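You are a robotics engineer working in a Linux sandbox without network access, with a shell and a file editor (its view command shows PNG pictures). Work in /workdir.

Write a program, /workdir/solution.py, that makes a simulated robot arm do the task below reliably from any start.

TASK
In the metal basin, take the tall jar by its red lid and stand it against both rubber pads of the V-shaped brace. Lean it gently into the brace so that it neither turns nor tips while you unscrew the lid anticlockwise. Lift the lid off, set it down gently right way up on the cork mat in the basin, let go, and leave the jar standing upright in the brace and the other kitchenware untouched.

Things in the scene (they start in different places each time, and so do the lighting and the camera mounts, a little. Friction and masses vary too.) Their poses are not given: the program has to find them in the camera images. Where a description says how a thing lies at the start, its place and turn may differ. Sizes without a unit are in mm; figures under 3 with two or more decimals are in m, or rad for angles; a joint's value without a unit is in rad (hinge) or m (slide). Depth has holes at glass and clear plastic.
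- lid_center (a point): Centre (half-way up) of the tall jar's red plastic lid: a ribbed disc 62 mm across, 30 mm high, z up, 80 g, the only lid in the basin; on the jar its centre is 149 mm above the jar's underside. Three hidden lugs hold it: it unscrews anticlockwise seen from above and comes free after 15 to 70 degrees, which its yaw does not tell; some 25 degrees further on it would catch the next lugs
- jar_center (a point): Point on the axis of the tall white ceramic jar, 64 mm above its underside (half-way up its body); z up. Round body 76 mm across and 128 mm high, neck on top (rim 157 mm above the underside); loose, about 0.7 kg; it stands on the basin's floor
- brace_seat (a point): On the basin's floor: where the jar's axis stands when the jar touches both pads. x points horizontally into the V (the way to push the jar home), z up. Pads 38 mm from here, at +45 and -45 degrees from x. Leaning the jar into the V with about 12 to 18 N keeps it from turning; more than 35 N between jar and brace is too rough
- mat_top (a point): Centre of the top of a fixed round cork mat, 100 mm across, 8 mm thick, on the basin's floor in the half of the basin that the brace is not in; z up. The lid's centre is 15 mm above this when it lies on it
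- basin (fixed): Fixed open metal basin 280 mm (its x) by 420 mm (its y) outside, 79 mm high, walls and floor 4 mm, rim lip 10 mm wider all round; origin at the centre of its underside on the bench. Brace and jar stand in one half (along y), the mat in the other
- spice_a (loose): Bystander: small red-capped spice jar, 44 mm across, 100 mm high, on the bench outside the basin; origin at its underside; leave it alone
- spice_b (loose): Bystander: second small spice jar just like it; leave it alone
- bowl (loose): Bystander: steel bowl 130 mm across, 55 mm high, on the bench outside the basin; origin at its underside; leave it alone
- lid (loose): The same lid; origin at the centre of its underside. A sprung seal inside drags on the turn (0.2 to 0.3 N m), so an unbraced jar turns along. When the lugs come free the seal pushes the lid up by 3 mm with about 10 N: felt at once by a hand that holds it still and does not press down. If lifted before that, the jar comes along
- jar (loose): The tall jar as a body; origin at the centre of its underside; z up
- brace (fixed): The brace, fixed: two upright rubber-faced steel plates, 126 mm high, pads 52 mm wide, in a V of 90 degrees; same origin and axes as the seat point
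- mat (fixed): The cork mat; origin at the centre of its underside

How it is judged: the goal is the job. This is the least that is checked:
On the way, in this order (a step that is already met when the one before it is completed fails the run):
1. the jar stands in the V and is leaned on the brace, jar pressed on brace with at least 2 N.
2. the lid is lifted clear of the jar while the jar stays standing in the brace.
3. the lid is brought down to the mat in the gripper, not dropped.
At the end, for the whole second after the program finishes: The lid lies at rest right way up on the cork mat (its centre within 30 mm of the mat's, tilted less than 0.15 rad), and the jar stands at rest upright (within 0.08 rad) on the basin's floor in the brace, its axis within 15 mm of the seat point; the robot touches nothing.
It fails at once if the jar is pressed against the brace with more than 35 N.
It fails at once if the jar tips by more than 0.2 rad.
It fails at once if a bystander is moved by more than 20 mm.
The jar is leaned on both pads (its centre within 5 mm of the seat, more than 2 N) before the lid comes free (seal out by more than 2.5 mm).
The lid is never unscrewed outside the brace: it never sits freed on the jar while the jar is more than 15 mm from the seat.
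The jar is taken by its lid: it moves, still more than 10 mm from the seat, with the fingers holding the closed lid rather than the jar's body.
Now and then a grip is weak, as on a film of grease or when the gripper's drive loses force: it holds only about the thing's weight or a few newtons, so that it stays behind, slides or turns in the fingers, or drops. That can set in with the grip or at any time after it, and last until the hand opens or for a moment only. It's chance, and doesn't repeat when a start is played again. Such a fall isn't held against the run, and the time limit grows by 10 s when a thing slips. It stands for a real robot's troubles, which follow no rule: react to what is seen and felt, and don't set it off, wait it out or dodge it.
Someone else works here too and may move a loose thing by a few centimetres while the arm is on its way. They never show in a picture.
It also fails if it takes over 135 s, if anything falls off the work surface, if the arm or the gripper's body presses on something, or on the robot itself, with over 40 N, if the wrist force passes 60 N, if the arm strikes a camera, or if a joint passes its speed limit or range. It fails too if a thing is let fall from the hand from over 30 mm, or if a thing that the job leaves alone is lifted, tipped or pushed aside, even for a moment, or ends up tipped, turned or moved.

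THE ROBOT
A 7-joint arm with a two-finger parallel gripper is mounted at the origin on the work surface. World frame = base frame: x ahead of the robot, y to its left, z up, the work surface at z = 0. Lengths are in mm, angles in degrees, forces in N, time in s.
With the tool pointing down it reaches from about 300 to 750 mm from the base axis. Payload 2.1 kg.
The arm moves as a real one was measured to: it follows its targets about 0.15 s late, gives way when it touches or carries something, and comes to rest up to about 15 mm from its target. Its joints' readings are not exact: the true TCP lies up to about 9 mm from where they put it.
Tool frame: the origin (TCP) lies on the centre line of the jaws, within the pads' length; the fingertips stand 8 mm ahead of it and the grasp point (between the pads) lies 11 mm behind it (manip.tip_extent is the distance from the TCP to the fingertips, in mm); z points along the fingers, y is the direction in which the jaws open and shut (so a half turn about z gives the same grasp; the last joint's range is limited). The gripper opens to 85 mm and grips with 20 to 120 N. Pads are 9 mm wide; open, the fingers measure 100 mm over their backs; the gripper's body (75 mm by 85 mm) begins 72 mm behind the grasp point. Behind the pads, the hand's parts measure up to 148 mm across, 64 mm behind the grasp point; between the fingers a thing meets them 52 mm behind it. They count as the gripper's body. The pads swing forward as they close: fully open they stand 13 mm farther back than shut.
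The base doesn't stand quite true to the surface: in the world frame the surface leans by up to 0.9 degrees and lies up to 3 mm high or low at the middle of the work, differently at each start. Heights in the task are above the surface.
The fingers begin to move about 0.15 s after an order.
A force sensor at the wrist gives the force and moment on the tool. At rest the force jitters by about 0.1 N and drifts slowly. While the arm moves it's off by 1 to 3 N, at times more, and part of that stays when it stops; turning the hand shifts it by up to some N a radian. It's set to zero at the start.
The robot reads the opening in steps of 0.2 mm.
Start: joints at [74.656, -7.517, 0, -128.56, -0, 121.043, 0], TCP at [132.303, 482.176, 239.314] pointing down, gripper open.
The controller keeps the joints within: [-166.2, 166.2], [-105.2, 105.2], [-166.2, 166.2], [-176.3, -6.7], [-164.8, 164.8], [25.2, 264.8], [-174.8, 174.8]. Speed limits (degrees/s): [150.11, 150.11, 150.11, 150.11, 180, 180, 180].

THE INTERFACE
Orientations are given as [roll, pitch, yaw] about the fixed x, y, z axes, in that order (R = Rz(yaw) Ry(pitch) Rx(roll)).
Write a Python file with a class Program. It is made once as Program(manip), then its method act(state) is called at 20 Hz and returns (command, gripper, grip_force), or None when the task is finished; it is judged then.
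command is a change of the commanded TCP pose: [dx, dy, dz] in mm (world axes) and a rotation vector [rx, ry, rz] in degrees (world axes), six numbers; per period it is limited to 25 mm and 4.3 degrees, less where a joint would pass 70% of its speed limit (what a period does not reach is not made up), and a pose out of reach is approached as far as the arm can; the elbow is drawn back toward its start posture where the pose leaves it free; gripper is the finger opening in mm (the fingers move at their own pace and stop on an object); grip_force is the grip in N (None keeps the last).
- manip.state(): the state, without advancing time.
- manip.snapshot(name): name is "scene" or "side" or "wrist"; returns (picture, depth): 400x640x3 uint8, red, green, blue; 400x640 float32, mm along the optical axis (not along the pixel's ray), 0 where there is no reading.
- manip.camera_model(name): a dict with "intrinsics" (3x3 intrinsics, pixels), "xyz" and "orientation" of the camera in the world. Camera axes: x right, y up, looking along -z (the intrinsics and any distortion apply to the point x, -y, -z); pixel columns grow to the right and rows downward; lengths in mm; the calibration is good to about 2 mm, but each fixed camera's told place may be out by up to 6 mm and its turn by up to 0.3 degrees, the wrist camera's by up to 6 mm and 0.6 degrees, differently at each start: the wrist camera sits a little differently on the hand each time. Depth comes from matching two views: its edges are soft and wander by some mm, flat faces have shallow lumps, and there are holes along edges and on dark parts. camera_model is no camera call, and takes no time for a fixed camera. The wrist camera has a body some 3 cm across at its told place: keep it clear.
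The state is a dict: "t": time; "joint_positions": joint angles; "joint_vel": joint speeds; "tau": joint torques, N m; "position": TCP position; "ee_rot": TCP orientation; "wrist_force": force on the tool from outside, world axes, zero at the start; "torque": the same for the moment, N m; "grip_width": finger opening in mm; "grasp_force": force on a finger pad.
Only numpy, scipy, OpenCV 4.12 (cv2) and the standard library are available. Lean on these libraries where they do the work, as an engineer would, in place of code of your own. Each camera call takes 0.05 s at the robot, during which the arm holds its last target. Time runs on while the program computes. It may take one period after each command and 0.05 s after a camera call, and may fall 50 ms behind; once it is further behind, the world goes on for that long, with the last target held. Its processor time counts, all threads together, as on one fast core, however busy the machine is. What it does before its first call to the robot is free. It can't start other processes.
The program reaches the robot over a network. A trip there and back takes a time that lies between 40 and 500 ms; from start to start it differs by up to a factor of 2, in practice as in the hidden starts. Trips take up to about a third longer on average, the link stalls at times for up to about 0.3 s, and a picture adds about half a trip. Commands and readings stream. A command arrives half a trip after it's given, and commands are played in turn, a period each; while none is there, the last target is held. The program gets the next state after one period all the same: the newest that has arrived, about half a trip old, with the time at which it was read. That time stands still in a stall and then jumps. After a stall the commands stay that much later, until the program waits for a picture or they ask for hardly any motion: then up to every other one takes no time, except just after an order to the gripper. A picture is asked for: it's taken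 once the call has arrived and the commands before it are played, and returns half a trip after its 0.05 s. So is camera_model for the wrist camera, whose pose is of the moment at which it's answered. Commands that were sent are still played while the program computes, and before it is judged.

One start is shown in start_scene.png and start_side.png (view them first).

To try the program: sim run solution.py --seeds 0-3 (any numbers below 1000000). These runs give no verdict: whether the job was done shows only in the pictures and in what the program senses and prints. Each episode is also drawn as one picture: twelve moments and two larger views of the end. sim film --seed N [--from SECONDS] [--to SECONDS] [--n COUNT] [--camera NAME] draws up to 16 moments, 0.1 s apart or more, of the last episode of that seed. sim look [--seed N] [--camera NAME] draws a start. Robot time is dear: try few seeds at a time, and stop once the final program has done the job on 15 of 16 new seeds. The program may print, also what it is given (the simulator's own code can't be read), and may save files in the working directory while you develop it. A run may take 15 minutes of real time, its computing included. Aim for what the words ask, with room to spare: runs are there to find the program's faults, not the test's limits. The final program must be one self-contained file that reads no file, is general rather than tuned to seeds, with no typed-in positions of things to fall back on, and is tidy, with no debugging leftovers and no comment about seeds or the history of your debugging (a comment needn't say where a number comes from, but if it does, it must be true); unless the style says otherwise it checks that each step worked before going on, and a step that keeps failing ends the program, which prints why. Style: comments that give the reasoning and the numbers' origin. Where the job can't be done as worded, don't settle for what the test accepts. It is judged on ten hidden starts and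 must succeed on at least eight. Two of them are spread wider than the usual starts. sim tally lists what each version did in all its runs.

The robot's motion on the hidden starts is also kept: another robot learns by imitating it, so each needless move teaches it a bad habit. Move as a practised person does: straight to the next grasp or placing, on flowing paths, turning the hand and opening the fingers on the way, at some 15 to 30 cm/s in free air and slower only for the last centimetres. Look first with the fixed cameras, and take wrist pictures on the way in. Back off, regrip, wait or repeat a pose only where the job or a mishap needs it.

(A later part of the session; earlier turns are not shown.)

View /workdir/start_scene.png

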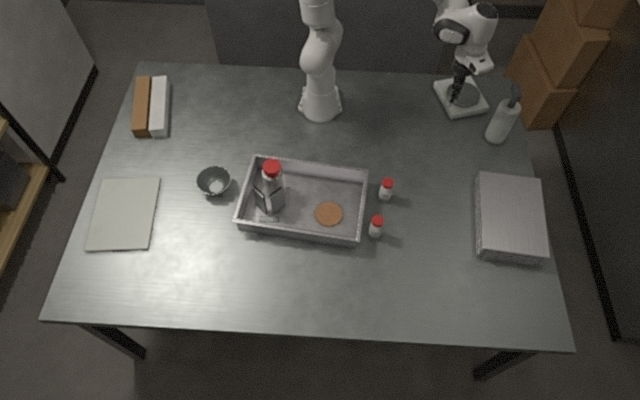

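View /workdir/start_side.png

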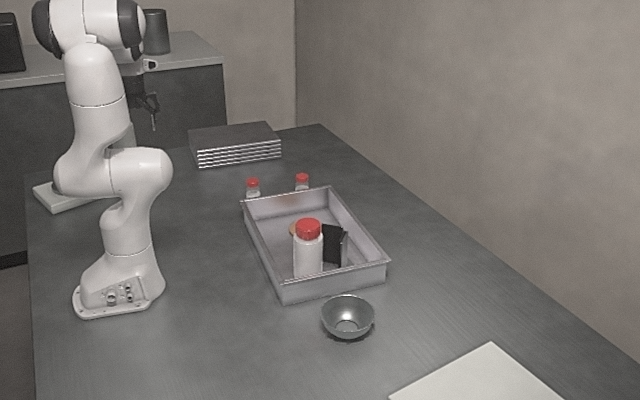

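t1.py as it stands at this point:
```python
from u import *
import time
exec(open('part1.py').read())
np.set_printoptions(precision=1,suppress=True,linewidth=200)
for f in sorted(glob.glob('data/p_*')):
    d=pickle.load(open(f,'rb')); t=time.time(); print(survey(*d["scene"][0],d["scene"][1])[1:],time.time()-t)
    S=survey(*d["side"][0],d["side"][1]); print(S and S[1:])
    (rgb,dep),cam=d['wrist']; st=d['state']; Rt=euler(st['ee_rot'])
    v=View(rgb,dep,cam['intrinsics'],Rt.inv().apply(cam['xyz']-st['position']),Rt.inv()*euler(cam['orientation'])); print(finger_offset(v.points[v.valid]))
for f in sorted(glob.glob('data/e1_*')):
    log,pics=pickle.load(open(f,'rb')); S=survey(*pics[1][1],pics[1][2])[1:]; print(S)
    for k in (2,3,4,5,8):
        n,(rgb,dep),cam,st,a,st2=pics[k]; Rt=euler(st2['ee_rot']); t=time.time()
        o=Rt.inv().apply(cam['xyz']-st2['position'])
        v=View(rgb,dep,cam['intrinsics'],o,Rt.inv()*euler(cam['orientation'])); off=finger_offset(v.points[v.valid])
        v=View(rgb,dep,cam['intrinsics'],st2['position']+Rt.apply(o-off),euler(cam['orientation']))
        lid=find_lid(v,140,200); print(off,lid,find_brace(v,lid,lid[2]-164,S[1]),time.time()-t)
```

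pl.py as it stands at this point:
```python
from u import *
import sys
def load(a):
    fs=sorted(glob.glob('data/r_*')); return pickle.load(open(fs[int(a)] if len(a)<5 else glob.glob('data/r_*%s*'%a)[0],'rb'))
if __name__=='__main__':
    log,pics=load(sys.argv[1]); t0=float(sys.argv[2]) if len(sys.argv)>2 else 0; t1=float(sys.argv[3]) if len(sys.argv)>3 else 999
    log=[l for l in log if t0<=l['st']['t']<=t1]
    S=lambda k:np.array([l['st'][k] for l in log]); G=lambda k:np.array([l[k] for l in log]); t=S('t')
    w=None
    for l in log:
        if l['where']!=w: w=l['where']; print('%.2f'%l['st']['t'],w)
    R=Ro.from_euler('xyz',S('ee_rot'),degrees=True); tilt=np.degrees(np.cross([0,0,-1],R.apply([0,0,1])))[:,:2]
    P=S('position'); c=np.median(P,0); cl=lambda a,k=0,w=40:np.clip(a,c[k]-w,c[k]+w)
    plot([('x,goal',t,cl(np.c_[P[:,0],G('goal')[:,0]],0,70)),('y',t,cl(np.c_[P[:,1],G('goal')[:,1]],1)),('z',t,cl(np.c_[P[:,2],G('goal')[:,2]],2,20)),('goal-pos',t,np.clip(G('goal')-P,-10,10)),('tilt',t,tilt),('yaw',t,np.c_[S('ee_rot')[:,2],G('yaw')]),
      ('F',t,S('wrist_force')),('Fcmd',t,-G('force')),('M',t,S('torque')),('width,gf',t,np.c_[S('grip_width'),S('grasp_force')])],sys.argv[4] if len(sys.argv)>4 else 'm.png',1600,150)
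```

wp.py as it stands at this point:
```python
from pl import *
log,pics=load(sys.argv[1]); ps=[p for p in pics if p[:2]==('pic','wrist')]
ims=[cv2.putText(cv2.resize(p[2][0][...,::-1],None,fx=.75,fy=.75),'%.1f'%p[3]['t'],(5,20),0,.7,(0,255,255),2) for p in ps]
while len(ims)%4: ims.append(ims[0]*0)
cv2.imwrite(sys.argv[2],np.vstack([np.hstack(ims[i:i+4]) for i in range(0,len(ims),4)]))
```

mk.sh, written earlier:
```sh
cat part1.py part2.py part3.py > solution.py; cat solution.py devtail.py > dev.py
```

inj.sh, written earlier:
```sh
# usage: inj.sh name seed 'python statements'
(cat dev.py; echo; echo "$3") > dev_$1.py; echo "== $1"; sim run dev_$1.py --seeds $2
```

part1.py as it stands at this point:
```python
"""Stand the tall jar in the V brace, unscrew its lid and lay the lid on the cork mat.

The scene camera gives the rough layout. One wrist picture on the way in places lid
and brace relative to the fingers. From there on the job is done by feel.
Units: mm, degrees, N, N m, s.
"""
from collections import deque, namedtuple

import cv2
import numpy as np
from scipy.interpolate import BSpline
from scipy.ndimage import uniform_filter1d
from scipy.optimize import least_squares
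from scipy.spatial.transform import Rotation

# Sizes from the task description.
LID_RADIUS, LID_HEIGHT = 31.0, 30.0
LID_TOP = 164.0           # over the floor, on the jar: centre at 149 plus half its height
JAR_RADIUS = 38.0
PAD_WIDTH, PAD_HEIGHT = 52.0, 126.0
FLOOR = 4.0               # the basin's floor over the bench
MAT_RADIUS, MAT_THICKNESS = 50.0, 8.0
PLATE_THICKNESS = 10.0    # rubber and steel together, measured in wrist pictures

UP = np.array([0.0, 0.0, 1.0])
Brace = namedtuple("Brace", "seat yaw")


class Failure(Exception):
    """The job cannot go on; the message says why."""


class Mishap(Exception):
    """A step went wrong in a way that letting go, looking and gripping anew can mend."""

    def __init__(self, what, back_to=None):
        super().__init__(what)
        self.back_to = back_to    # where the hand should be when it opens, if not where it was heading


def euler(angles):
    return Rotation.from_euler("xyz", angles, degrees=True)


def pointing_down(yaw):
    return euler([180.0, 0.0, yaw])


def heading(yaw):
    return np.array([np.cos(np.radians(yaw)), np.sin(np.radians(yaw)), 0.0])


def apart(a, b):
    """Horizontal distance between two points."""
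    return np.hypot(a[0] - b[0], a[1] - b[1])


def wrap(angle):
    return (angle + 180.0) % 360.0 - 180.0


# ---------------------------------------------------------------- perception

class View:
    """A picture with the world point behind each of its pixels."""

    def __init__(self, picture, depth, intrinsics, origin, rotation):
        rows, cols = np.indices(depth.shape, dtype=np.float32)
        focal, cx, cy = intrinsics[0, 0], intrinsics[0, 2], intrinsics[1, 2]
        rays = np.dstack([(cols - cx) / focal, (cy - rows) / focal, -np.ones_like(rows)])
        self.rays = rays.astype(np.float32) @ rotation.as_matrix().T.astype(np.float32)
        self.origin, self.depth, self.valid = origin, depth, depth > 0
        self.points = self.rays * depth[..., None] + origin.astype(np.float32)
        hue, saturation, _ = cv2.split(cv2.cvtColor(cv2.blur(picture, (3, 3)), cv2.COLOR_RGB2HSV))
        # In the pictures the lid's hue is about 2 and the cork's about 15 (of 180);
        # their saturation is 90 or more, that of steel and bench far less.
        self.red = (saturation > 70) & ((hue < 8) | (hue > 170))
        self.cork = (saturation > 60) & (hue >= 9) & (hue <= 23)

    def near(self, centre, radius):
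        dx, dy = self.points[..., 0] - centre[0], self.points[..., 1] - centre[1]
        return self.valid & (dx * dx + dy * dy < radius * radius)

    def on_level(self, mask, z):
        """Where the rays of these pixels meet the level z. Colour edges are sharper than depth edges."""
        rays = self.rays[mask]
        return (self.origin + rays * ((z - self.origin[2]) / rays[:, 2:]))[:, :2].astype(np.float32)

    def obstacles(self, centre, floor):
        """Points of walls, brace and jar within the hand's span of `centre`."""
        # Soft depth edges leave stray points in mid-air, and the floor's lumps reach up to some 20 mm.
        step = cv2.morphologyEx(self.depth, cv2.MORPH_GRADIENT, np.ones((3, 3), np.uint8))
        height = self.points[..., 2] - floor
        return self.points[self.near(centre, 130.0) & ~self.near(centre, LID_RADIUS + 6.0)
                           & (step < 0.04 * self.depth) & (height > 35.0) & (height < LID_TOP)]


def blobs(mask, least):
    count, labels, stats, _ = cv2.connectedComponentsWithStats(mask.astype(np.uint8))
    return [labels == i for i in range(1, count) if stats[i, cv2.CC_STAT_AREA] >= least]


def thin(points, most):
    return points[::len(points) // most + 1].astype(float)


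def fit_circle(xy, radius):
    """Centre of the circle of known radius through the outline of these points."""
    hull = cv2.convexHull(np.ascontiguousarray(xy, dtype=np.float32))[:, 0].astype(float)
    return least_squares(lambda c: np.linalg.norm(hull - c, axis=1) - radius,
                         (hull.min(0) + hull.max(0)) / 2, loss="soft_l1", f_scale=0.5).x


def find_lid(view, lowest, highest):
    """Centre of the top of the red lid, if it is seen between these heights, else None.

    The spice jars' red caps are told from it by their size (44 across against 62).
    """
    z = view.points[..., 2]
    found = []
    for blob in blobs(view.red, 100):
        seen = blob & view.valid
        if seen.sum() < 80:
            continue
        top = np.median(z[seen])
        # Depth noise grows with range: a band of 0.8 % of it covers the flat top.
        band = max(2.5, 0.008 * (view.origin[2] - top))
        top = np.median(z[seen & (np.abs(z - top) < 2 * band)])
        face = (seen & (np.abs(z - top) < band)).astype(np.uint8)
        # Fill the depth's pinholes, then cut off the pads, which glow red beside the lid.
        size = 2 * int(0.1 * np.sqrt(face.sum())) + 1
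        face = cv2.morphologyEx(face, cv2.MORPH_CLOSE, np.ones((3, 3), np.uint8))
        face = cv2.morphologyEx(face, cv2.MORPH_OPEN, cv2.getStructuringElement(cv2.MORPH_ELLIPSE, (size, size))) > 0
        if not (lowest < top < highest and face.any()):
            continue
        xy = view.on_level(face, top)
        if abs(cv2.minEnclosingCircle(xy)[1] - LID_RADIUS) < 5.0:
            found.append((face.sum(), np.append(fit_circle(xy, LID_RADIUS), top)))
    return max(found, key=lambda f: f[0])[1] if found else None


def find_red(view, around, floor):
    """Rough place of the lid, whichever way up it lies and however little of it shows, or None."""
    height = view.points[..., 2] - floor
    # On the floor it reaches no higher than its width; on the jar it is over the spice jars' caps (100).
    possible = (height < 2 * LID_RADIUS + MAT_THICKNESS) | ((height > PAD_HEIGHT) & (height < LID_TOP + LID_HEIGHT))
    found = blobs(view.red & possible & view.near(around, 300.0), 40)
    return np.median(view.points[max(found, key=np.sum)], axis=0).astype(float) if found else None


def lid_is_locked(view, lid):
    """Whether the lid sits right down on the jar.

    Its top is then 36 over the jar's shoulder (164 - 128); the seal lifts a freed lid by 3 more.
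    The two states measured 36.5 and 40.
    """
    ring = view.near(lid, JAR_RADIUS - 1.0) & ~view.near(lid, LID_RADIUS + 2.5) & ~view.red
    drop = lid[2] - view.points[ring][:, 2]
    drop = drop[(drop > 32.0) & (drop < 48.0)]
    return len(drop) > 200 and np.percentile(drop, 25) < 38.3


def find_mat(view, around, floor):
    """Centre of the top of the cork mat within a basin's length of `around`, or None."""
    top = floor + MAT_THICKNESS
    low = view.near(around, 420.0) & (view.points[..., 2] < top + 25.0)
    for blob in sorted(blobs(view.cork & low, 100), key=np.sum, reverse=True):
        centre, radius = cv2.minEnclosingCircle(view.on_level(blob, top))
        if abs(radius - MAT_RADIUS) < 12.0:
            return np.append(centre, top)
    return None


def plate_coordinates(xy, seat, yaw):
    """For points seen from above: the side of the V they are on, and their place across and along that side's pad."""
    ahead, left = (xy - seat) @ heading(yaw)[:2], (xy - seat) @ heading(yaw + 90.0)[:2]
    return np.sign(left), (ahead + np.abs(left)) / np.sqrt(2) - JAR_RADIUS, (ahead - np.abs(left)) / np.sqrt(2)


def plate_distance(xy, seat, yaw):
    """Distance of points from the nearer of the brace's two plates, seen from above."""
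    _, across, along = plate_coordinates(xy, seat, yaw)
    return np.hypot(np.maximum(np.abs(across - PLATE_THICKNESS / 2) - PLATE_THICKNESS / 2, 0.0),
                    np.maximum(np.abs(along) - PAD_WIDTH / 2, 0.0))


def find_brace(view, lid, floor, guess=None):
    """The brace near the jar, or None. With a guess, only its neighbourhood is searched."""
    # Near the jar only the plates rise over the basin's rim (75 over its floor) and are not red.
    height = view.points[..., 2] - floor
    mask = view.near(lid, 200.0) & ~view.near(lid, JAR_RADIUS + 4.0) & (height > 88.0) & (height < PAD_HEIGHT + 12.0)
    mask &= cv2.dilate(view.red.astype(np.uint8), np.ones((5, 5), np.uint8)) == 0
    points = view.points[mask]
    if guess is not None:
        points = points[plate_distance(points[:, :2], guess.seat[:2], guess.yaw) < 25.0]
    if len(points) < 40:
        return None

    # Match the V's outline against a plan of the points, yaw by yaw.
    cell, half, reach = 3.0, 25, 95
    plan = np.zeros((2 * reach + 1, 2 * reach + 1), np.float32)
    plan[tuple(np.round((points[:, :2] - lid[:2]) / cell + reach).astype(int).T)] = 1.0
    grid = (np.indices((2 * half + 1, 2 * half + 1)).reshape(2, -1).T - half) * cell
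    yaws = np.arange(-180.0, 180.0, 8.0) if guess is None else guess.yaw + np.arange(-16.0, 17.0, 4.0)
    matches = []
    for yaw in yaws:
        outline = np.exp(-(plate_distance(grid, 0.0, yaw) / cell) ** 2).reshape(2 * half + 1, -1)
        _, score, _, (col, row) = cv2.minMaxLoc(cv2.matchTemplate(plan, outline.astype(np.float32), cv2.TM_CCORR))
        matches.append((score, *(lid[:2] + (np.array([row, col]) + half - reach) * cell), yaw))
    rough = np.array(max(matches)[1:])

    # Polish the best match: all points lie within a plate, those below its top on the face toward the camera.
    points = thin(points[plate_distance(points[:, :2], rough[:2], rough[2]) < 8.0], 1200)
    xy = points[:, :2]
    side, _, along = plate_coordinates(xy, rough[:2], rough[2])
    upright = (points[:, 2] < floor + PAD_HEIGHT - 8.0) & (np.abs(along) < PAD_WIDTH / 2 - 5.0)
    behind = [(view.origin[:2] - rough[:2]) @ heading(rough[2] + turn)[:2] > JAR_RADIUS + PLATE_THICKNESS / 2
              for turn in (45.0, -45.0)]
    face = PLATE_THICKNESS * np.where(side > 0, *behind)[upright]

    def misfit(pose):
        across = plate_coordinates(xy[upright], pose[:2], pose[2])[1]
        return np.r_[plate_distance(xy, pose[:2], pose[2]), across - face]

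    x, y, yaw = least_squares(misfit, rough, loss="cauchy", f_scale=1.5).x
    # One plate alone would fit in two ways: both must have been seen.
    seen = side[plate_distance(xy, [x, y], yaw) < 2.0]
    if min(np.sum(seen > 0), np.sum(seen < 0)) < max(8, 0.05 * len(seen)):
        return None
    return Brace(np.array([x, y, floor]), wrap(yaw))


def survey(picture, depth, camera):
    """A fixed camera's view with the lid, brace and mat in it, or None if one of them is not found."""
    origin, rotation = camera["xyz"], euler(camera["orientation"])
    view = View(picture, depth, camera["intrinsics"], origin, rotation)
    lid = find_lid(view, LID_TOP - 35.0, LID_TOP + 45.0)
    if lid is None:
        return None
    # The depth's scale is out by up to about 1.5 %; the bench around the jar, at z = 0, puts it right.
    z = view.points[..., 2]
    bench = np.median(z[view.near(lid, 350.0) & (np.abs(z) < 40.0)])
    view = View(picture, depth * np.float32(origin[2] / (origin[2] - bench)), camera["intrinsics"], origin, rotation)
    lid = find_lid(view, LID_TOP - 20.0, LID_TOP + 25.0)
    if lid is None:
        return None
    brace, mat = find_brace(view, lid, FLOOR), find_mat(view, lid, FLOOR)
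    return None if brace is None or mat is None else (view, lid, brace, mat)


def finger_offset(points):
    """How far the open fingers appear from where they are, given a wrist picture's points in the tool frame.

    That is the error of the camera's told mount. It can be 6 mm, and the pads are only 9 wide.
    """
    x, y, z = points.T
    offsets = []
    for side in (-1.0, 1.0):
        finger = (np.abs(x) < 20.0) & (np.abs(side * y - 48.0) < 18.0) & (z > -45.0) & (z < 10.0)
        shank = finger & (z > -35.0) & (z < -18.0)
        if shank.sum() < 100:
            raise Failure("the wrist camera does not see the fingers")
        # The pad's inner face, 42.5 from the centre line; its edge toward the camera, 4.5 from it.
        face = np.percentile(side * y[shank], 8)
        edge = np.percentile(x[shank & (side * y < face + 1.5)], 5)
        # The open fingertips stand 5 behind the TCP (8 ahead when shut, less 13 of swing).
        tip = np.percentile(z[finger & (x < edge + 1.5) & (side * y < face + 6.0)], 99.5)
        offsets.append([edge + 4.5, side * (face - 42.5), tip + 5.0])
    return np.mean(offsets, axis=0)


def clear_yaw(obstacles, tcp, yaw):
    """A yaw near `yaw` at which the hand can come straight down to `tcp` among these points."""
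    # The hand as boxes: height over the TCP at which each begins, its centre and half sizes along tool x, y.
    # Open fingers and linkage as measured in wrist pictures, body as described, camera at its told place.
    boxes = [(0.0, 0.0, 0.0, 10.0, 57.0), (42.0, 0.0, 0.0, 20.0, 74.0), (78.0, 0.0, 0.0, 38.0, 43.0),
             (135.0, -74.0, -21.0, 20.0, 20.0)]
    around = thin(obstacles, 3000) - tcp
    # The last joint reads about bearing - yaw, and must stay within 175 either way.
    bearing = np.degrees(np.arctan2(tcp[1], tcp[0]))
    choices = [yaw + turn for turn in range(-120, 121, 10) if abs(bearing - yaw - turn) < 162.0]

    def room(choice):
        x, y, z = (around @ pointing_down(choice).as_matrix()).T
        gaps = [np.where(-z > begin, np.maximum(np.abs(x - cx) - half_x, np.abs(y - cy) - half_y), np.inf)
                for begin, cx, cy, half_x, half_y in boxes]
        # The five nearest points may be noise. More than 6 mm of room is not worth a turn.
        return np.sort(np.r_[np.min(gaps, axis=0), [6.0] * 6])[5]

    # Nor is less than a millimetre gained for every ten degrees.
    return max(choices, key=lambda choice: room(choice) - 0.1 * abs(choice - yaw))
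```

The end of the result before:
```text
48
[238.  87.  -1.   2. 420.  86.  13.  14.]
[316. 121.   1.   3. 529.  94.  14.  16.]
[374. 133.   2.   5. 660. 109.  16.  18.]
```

```bash
cd /workdir; python3 - <<'E'
s=open('part1.py').read()
s=s.replace("their saturation is 90 or more","their saturation is 85 or more").replace("self.red = (saturation > 70)","self.red = (saturation > 60)")
open('part1.py','w').write(s)
E
sh mk.sh; python3 t1.py | cut -c1-150 | head -8
sh inj.sh floor 15 "FAULT=('lay_lid_on_mat',38,68.0,6); JARCHECK=False"
sh inj.sh grease 16 "FAULT=('unscrew',5,61.8,70); JARCHECK=False
Program.grip_is_slack=lambda s: False"
sh inj.sh falsepop 17 "
_u=Program.unscrew
def unscrew(s):
    if getattr(s,'_fp',0): yield from _u(s); return
    s._fp=1; yield from s.ramp(LID_WEIGHT*UP, s.arm.position+3*UP, .7)
Program.unscrew=unscrew"
```

```text
(array([595.6,  -9.1, 163.2]), Brace(seat=array([654.5, -17.6,   4. ]), yaw=np.float64(4.304608691537027)), array([654.6, 206.1,  12. ])) 0.0685091018
(array([581.7, -24.7, 159.9]), Brace(seat=array([645.8, -26.5,   4. ]), yaw=np.float64(4.700497729449722)), array([635.7, 188.1,  12. ]))
[ 3.2  4.7 -2.5]
(array([ 562.1, -154.4,  164.5]), Brace(seat=array([ 600.8, -131.6,    4. ]), yaw=np.float64(3.2352256652806943)), array([677.9,  81.6,  12. ])) 0.048
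None
[ 3.9 -1.3 -4. ]
(array([615.8,   6.3, 163.2]), Brace(seat=array([669.5,  -9.9,   4. ]), yaw=np.float64(-11.64518079787149)), array([ 665.3, -230.2,   12. ]))
[ 0.4  0.3 -4.7] [614.   -0.1 167.4] Brace(seat=array([675.7, -19. ,   3.4]), yaw=np.float64(-15.725135720046922)) 0.0442962646484375
== floor
seed 15: ran (38.68 s, 0.35 s of it while the program computed)
  peaks (forces smoothed over 0.04 s; joint_speed as a share of its limit): {'wrist_N': 18.33, 'joint_speed': 0.19}
  printed:
    At 16.9 s: the lid has slipped out of the fingers
    At 24.3 s: the lid sits badly between the pads
    At 28.9 s: the lid sits badly between the pads
    lean min/med/peak 13.0 14.2 17.6 turn 33 tcp-seat [2.7  2.79] [0.23 1.61]
    t 37.1 lid-mat [ 2.88  2.85 27.11] delay 0.54 brace [569.76  98.76   3.77] -16 mat [504.52 -89.49  11.77] inhand [ 1.61 -1.82 21.9 ]
    /workdir/data/r_1799215197574105121.pkl
seed 15 drawn, picture: /workdir/pics/film_20_15.png
1 run
== grease
seed 16: ran (26.24 s, 0.35 s of it while the program computed)
  peaks (forces smoothed over 0.04 s; joint_speed as a share of its limit): {'wrist_N': 18.01, 'joint_speed': 0.23}
  printed:
    lean min/med/peak 9.6 13.2 16.9 turn 65 tcp-seat [1.71 4.04] [0.33 2.54]
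    t 24.6 lid-mat [ 2.56  0.5  31.04] delay 0.57 brace [689.5  -14.19   8.28] 12 mat [ 622.12 -207.62   16.28] inhand [ 0.61  1.02 19.85]
    /workdir/data/r_1799215236627026443.pkl
seed 16 drawn, picture: /workdir/pics/film_21_16.png
1 run
== falsepop
seed 17: ran (39.23 s, 0.68 s of it while the program computed)
  peaks (forces smoothed over 0.04 s; joint_speed as a share of its limit): {'wrist_N': 18.25, 'joint_speed': 0.18}
  printed:
    At 14.2 s: the jar comes up with the lid
    At 17.2 s: the grip has gone slack
    lean min/med/peak 11.6 12.8 18.1 turn 63 tcp-seat [4.17 5.86] [0.74 1.44]
    t 34.1 lid-mat [-0.3   1.01 27.34] delay 0.48 brace [553.29  75.67   5.41] 2 mat [ 529.45 -145.77   13.41] inhand [ 0.13  0.29 20.88]
    jar neck - seat: -1.8 0.5 r 21 True
    /workdir/data/r_1799215300582296121.pkl
seed 17 drawn, picture: /workdir/pics/film_22_17.png
1 run
```

```bash
cd /workdir; python3 pl.py 97574105121 15 40 m.png >/dev/null; python3 wp.py 97574105121 m2.png;  python3 pl.py 36627026443 9 22 m1.png >/dev/null; python3 pl.py 00582296121 10 30 m3.png >/dev/null
```

View /workdir/m2.png

View /workdir/m.png

View /workdir/m1.png

View /workdir/m3.png

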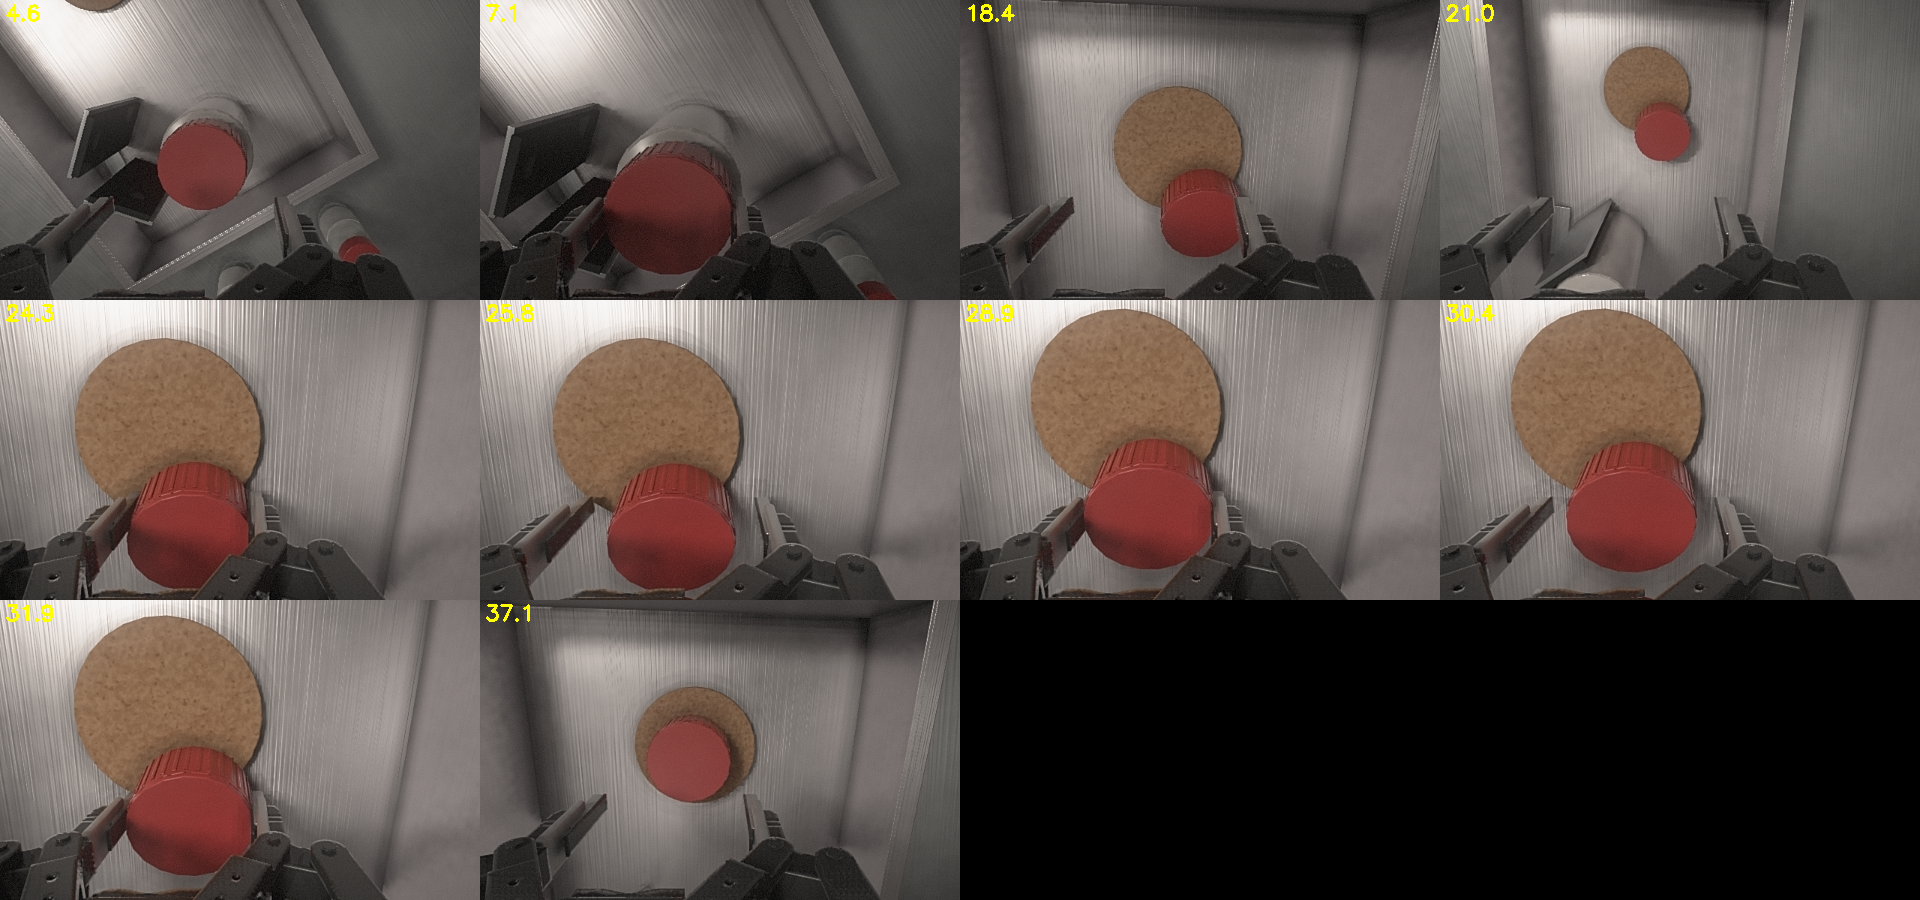

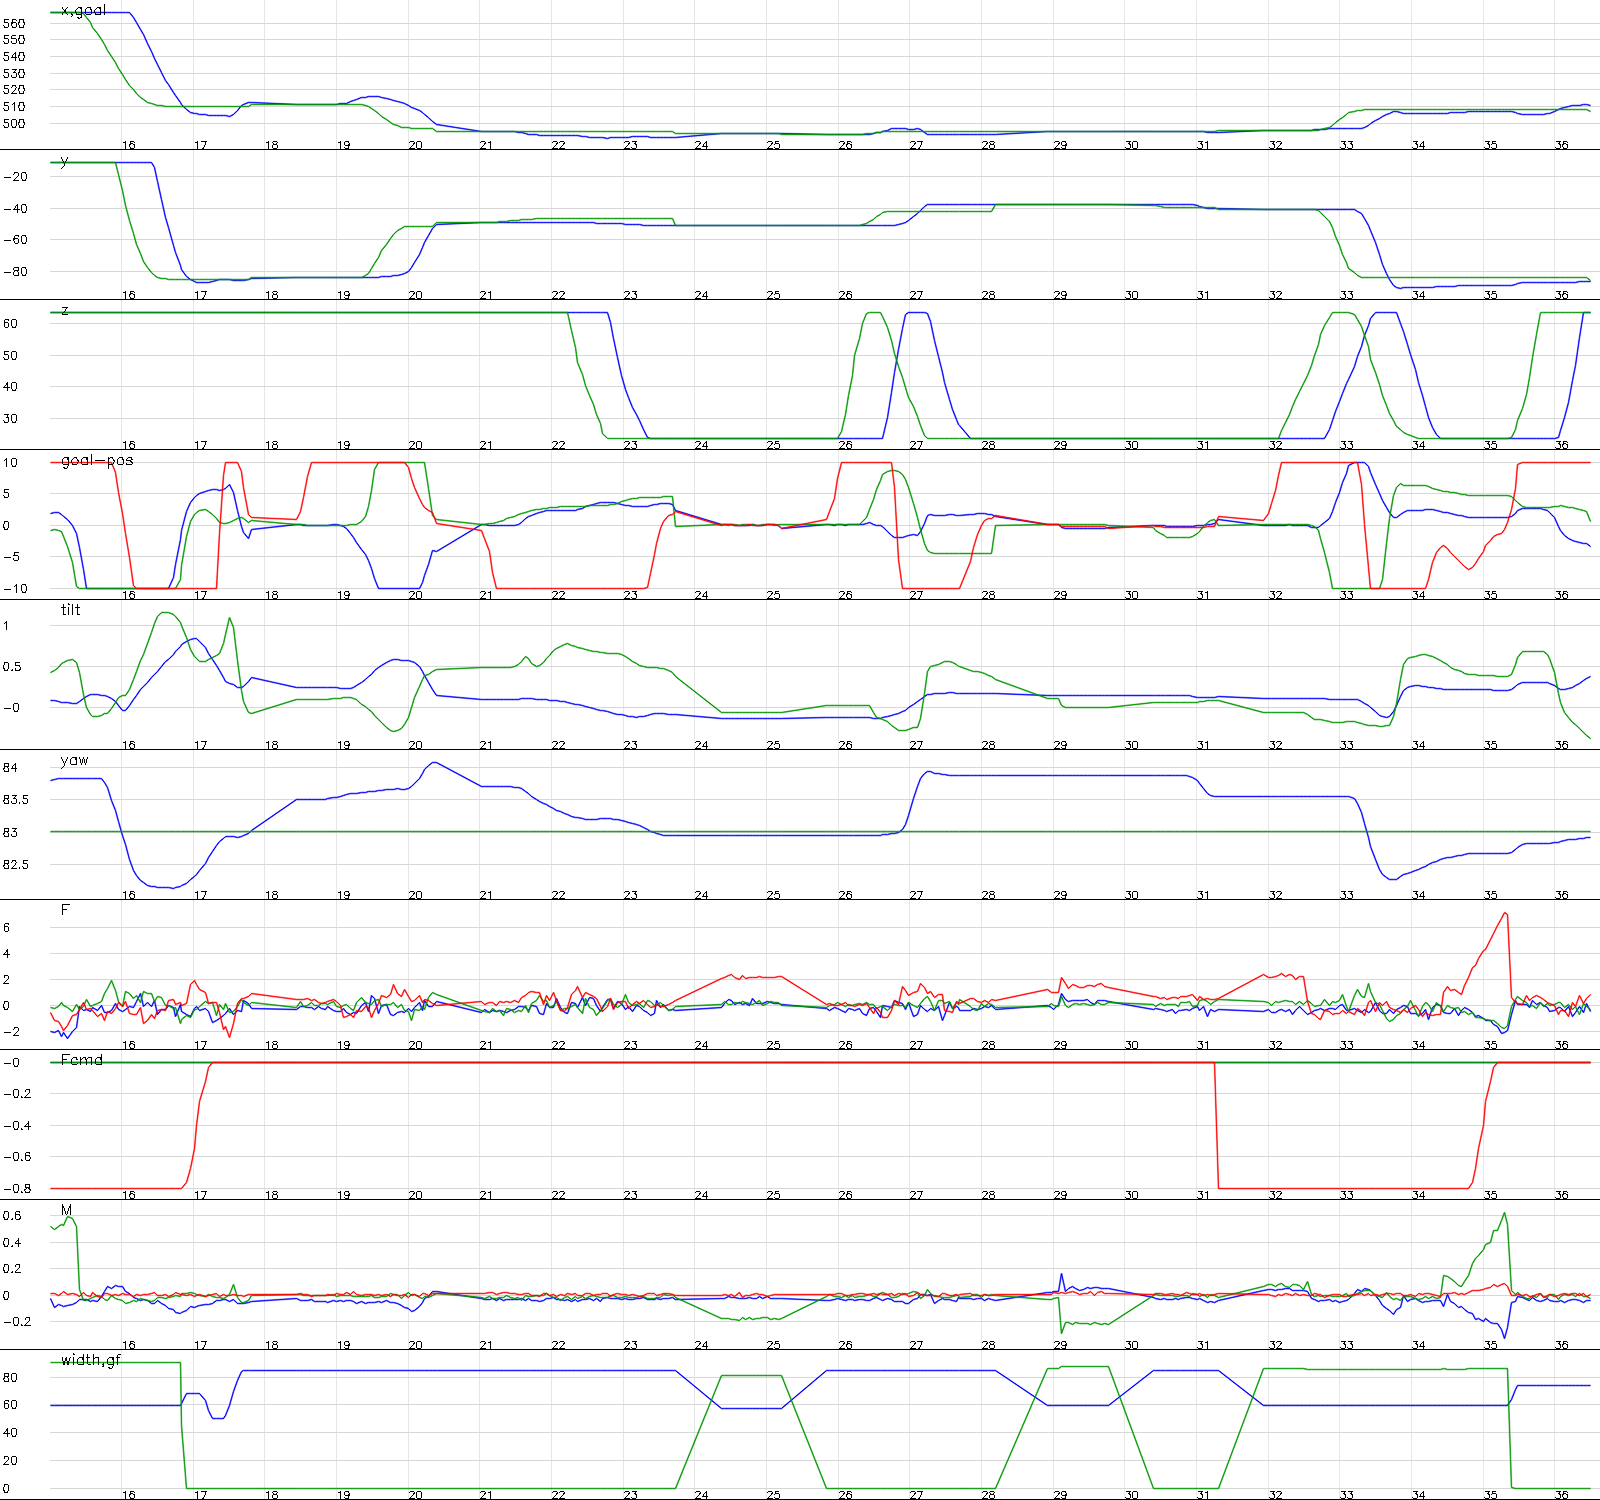

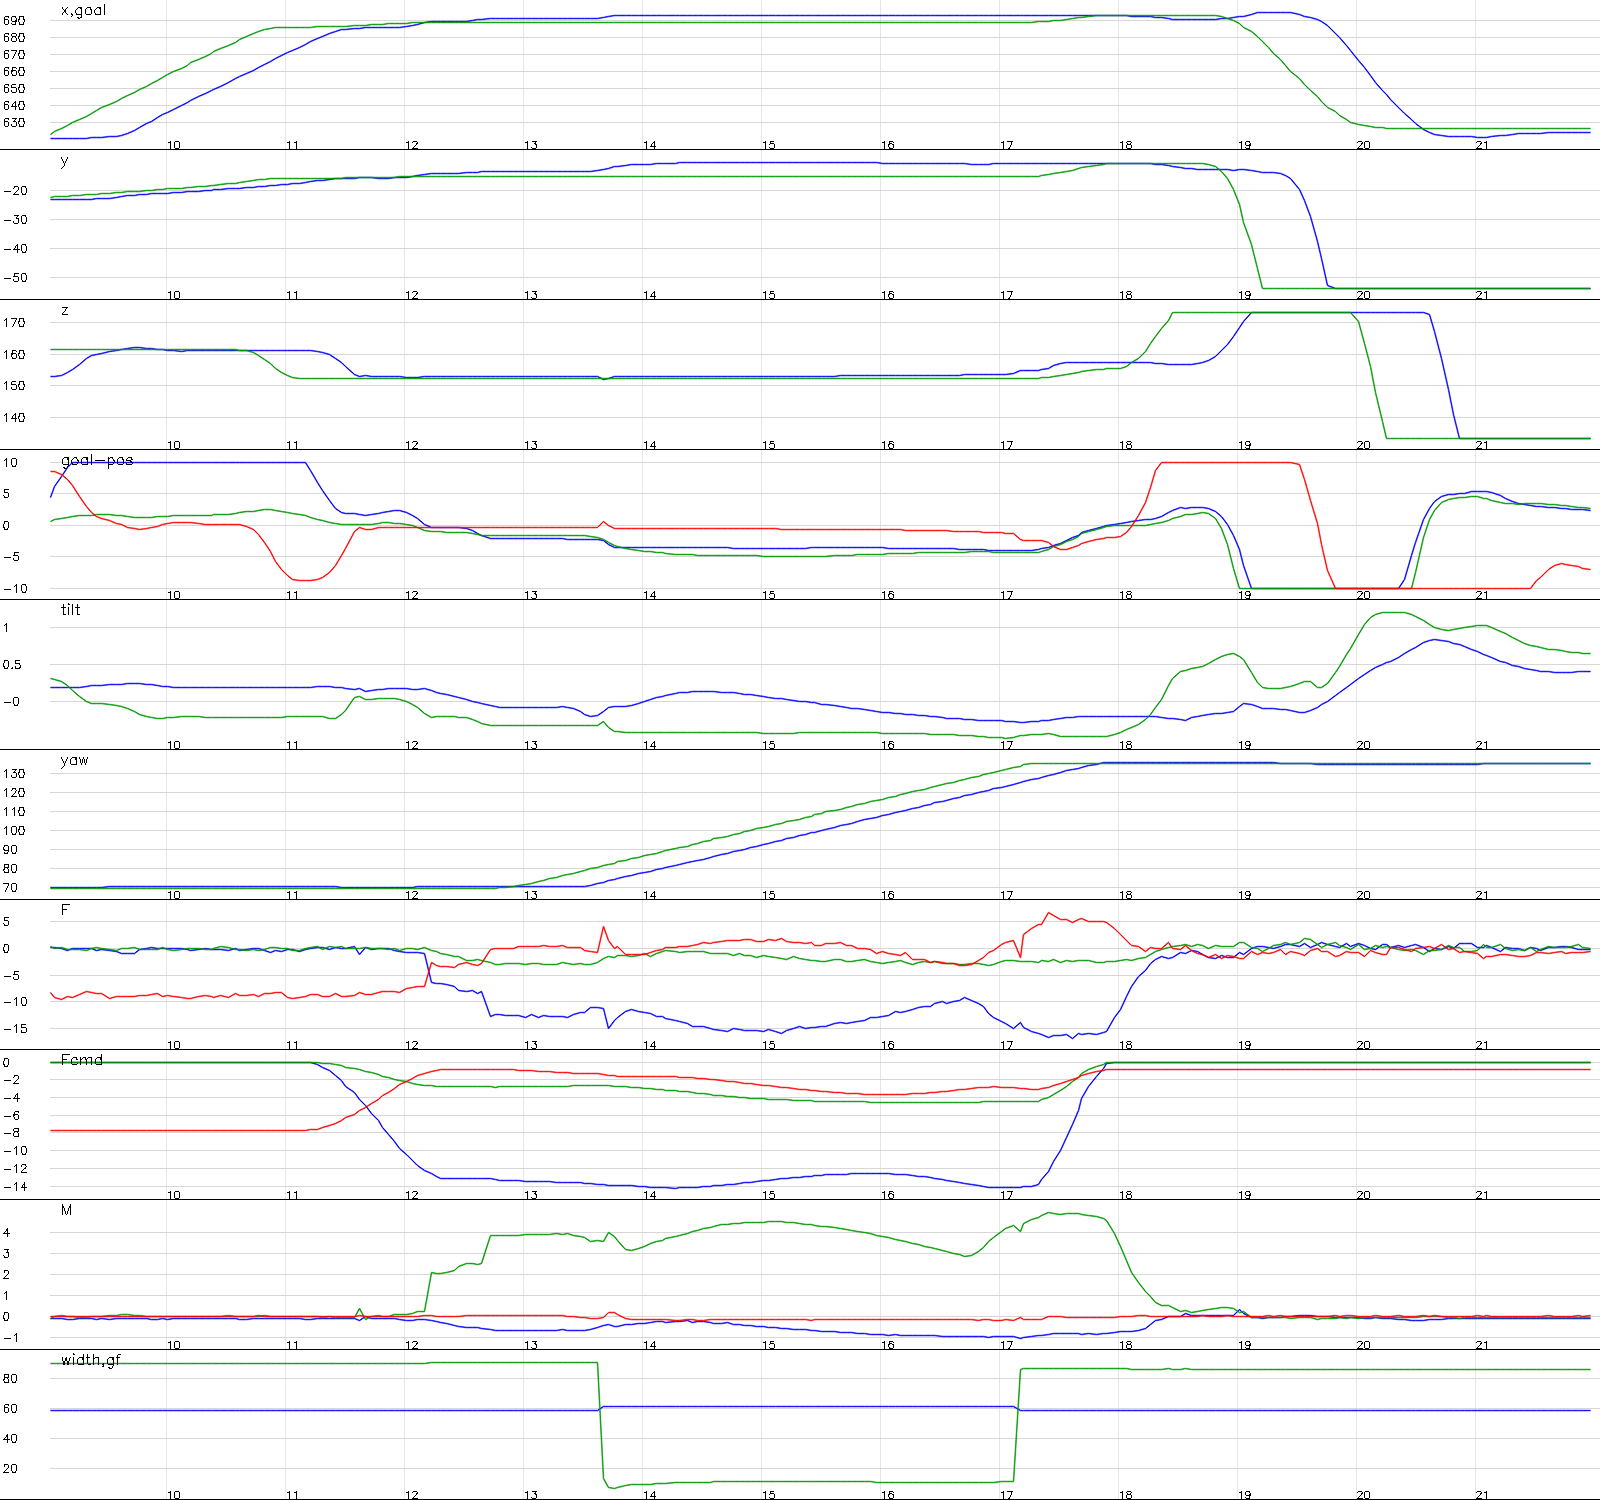

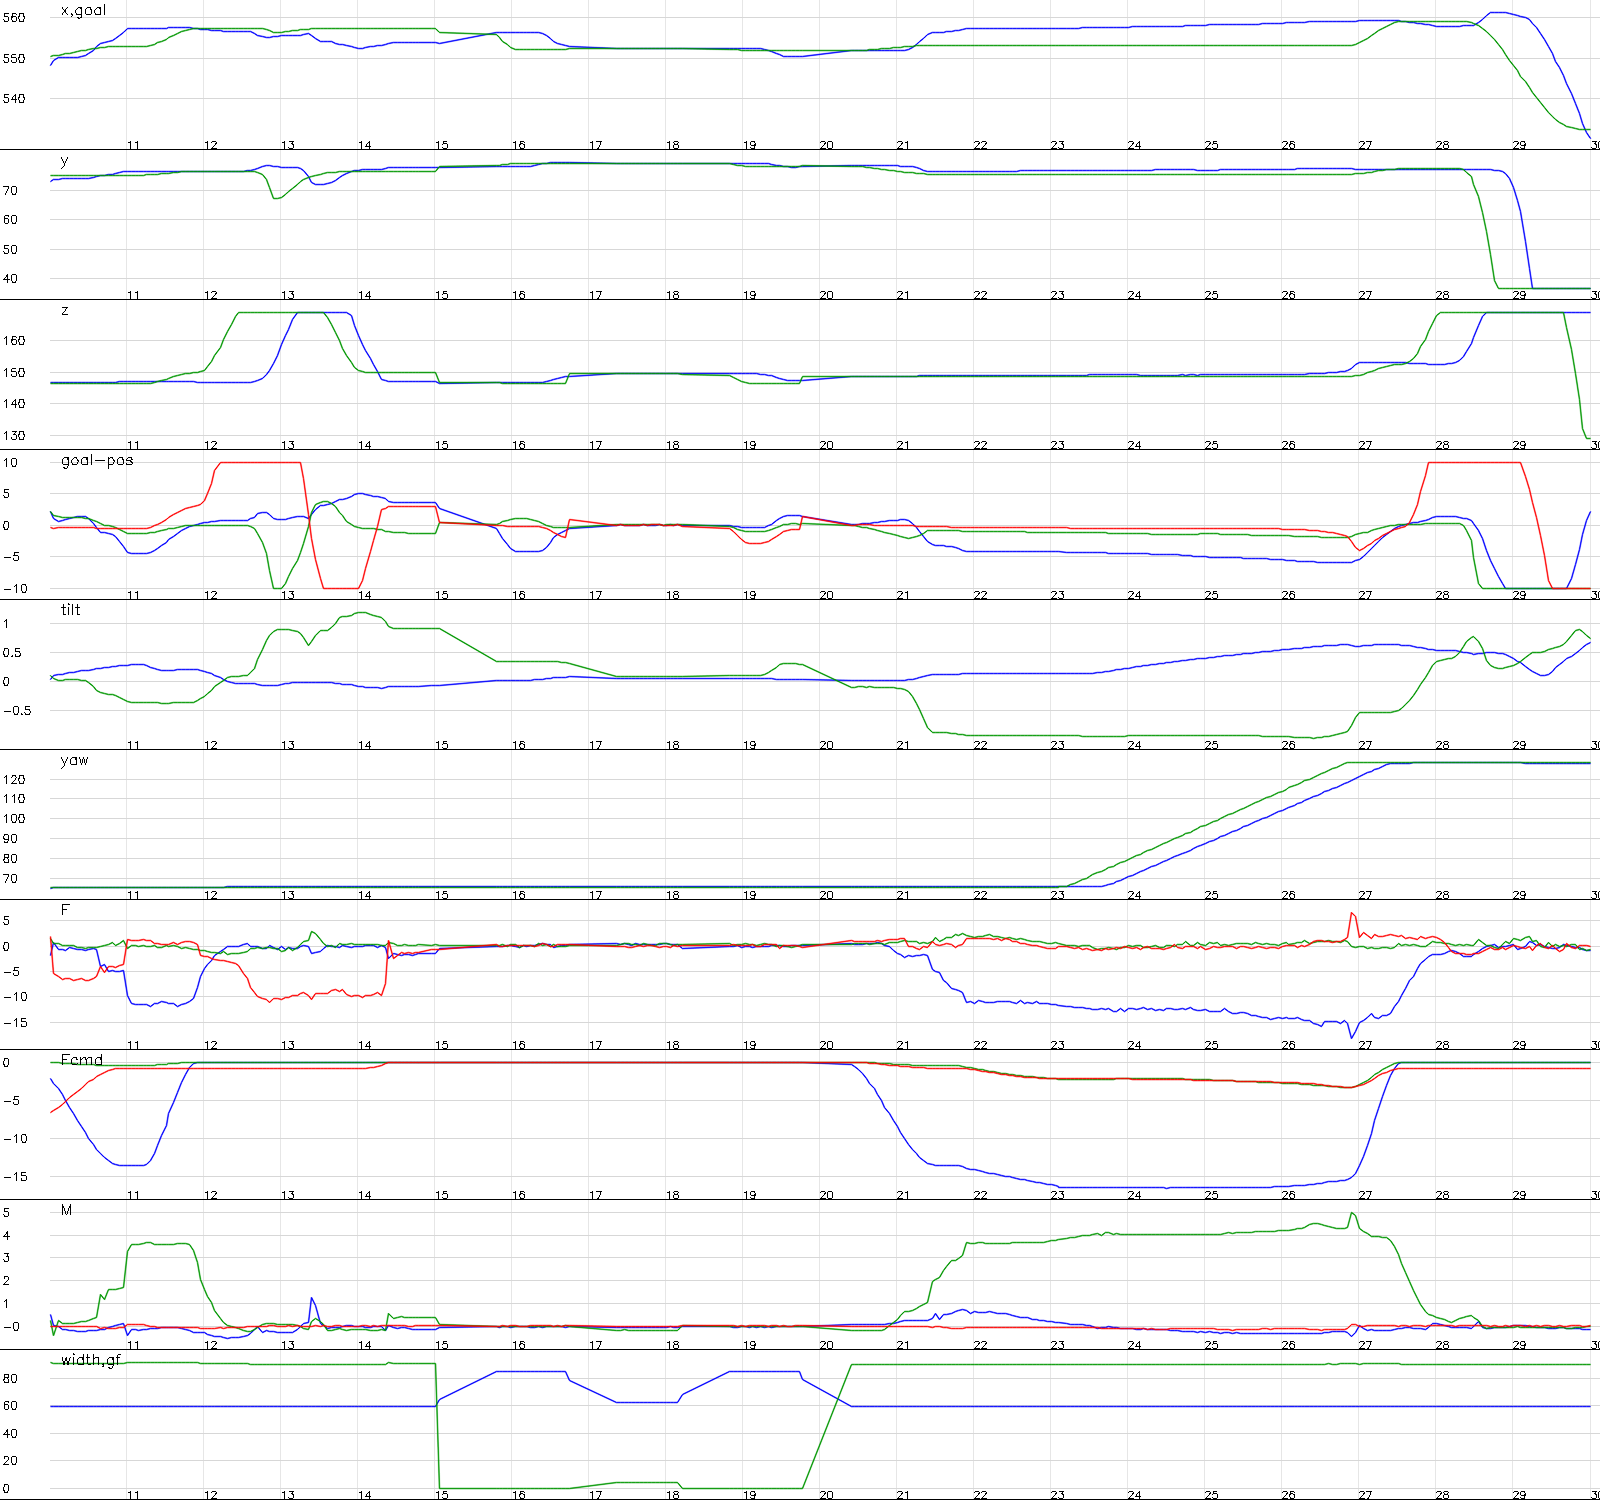

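```bash
cd /workdir; cat > a8.py <<'E'
from pl import *
np.set_printoptions(precision=2,suppress=True,linewidth=220)
for f in sorted(glob.glob('data/r_*'))[2:]:
    log,_=load(f[-14:-4]); idx=[i for i,l in enumerate(log) if l['where'].endswith('unscrew')]
    if not idx: continue
    k=idx[-1]+1; S=lambda key,a,b:np.array([l['st'][key] for l in log[a:b]])
    fz=np.convolve(S('wrist_force',k-12,k+1)[:,2],np.ones(3)/3,'valid'); z=S('position',k-10,k+1)[:,2]
    a=[i for i in idx if i>k-200 and all(j in idx for j in range(i,k))][0]
    R=Ro.from_euler('xyz',S('ee_rot',a+25,k-8),degrees=True); tw=R.inv().apply(S('torque',a+25,k-8))[:,2] if k-8>a+25 else np.array([np.nan])
    W=[-l['st']['wrist_force'][2] for l in log if l['where'].endswith('stand_jar_in_brace/move')][12:]
    Lf=[-l['st']['wrist_force'][2] for l in log if l['where'].endswith('lay_lid_on_mat/move')][10:35]
    print(f[-14:-4],'push %.1f'%fz.max(),'rise in .5s %.1f'%(z[-1]-z[0]),'total %.1f'%(S('position',k,k+15)[:,2].max()-S('position',a,k)[:,2].min()),'overshoot %.0f'%(log[k]['yaw']-log[k]['st']['ee_rot'][2]),'twist',np.percentile(tw,[5,50]),'weight',np.percentile(W,[5,50]),'liftoff %.1f'%max(Lf),'q7 %.0f'%S('joint_positions',0,9999)[:,6].min())
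E
python3 a8.py
```

```text
4932446816 push 4.5 rise in .5s 1.9 total 4.0 overshoot 7 twist [0.09 0.11] weight [7.66 7.96] liftoff 1.8 q7 -126
7533652701 push 7.5 rise in .5s 1.7 total 3.6 overshoot 7 twist [0.1  0.13] weight [6.5  6.97] liftoff 1.7 q7 -141
5883165157 push 5.6 rise in .5s 2.5 total 3.6 overshoot 12 twist [0.15 0.16] weight [7.05 7.38] liftoff 2.5 q7 -111
7700648298 push 4.3 rise in .5s 2.5 total 3.7 overshoot 9 twist [0.19 0.21] weight [8.09 8.54] liftoff 1.9 q7 -107
9556852548 push 5.9 rise in .5s 1.8 total 3.4 overshoot 8 twist [0.11 0.14] weight [7.18 7.53] liftoff 1.7 q7 -123
0209102279 push 5.7 rise in .5s 2.8 total 3.8 overshoot 10 twist [0.18 0.2 ] weight [6.15 6.57] liftoff 1.9 q7 -128
9977067545 push 5.0 rise in .5s 2.9 total 3.8 overshoot 8 twist [0.13 0.16] weight [6.74 7.34] liftoff 2.3 q7 -126
1012355003 push 3.6 rise in .5s 2.1 total 3.9 overshoot 6 twist [0.07 0.09] weight [8.45 8.84] liftoff 2.0 q7 -114
7095867764 push 5.3 rise in .5s 2.1 total 3.9 overshoot 8 twist [0.13 0.14] weight [2.52 7.37] liftoff 1.7 q7 -104
5204230548 push 4.6 rise in .5s 1.6 total 3.9 overshoot 9 twist [0.12 0.14] weight [6.89 7.38] liftoff 2.0 q7 -127
2741564165 push 5.6 rise in .5s 2.3 total 4.2 overshoot 10 twist [0.18 0.21] weight [8.2  8.53] liftoff 0.7 q7 -124
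7547515260 push 4.2 rise in .5s 1.6 total 3.6 overshoot 10 twist [0.18 0.22] weight [7.81 8.26] liftoff 1.9 q7 -94
6038195944 push 4.5 rise in .5s 2.1 total 4.0 overshoot 8 twist [0.11 0.13] weight [8.72 9.2 ] liftoff 1.9 q7 -123
7574105121 push 6.3 rise in .5s 2.6 total 3.7 overshoot 9 twist [0.17 0.18] weight [8.14 8.48] liftoff 1.9 q7 -94
6627026443 push 3.6 rise in .5s 1.4 total 5.5 overshoot 8 twist [0.14 0.16] weight [8.33 8.9 ] liftoff 1.9 q7 -154
0582296121 push 3.2 rise in .5s 1.8 total 4.1 overshoot 9 twist [0.13 0.15] weight [9.35 9.52] liftoff 11.2 q7 -146
```

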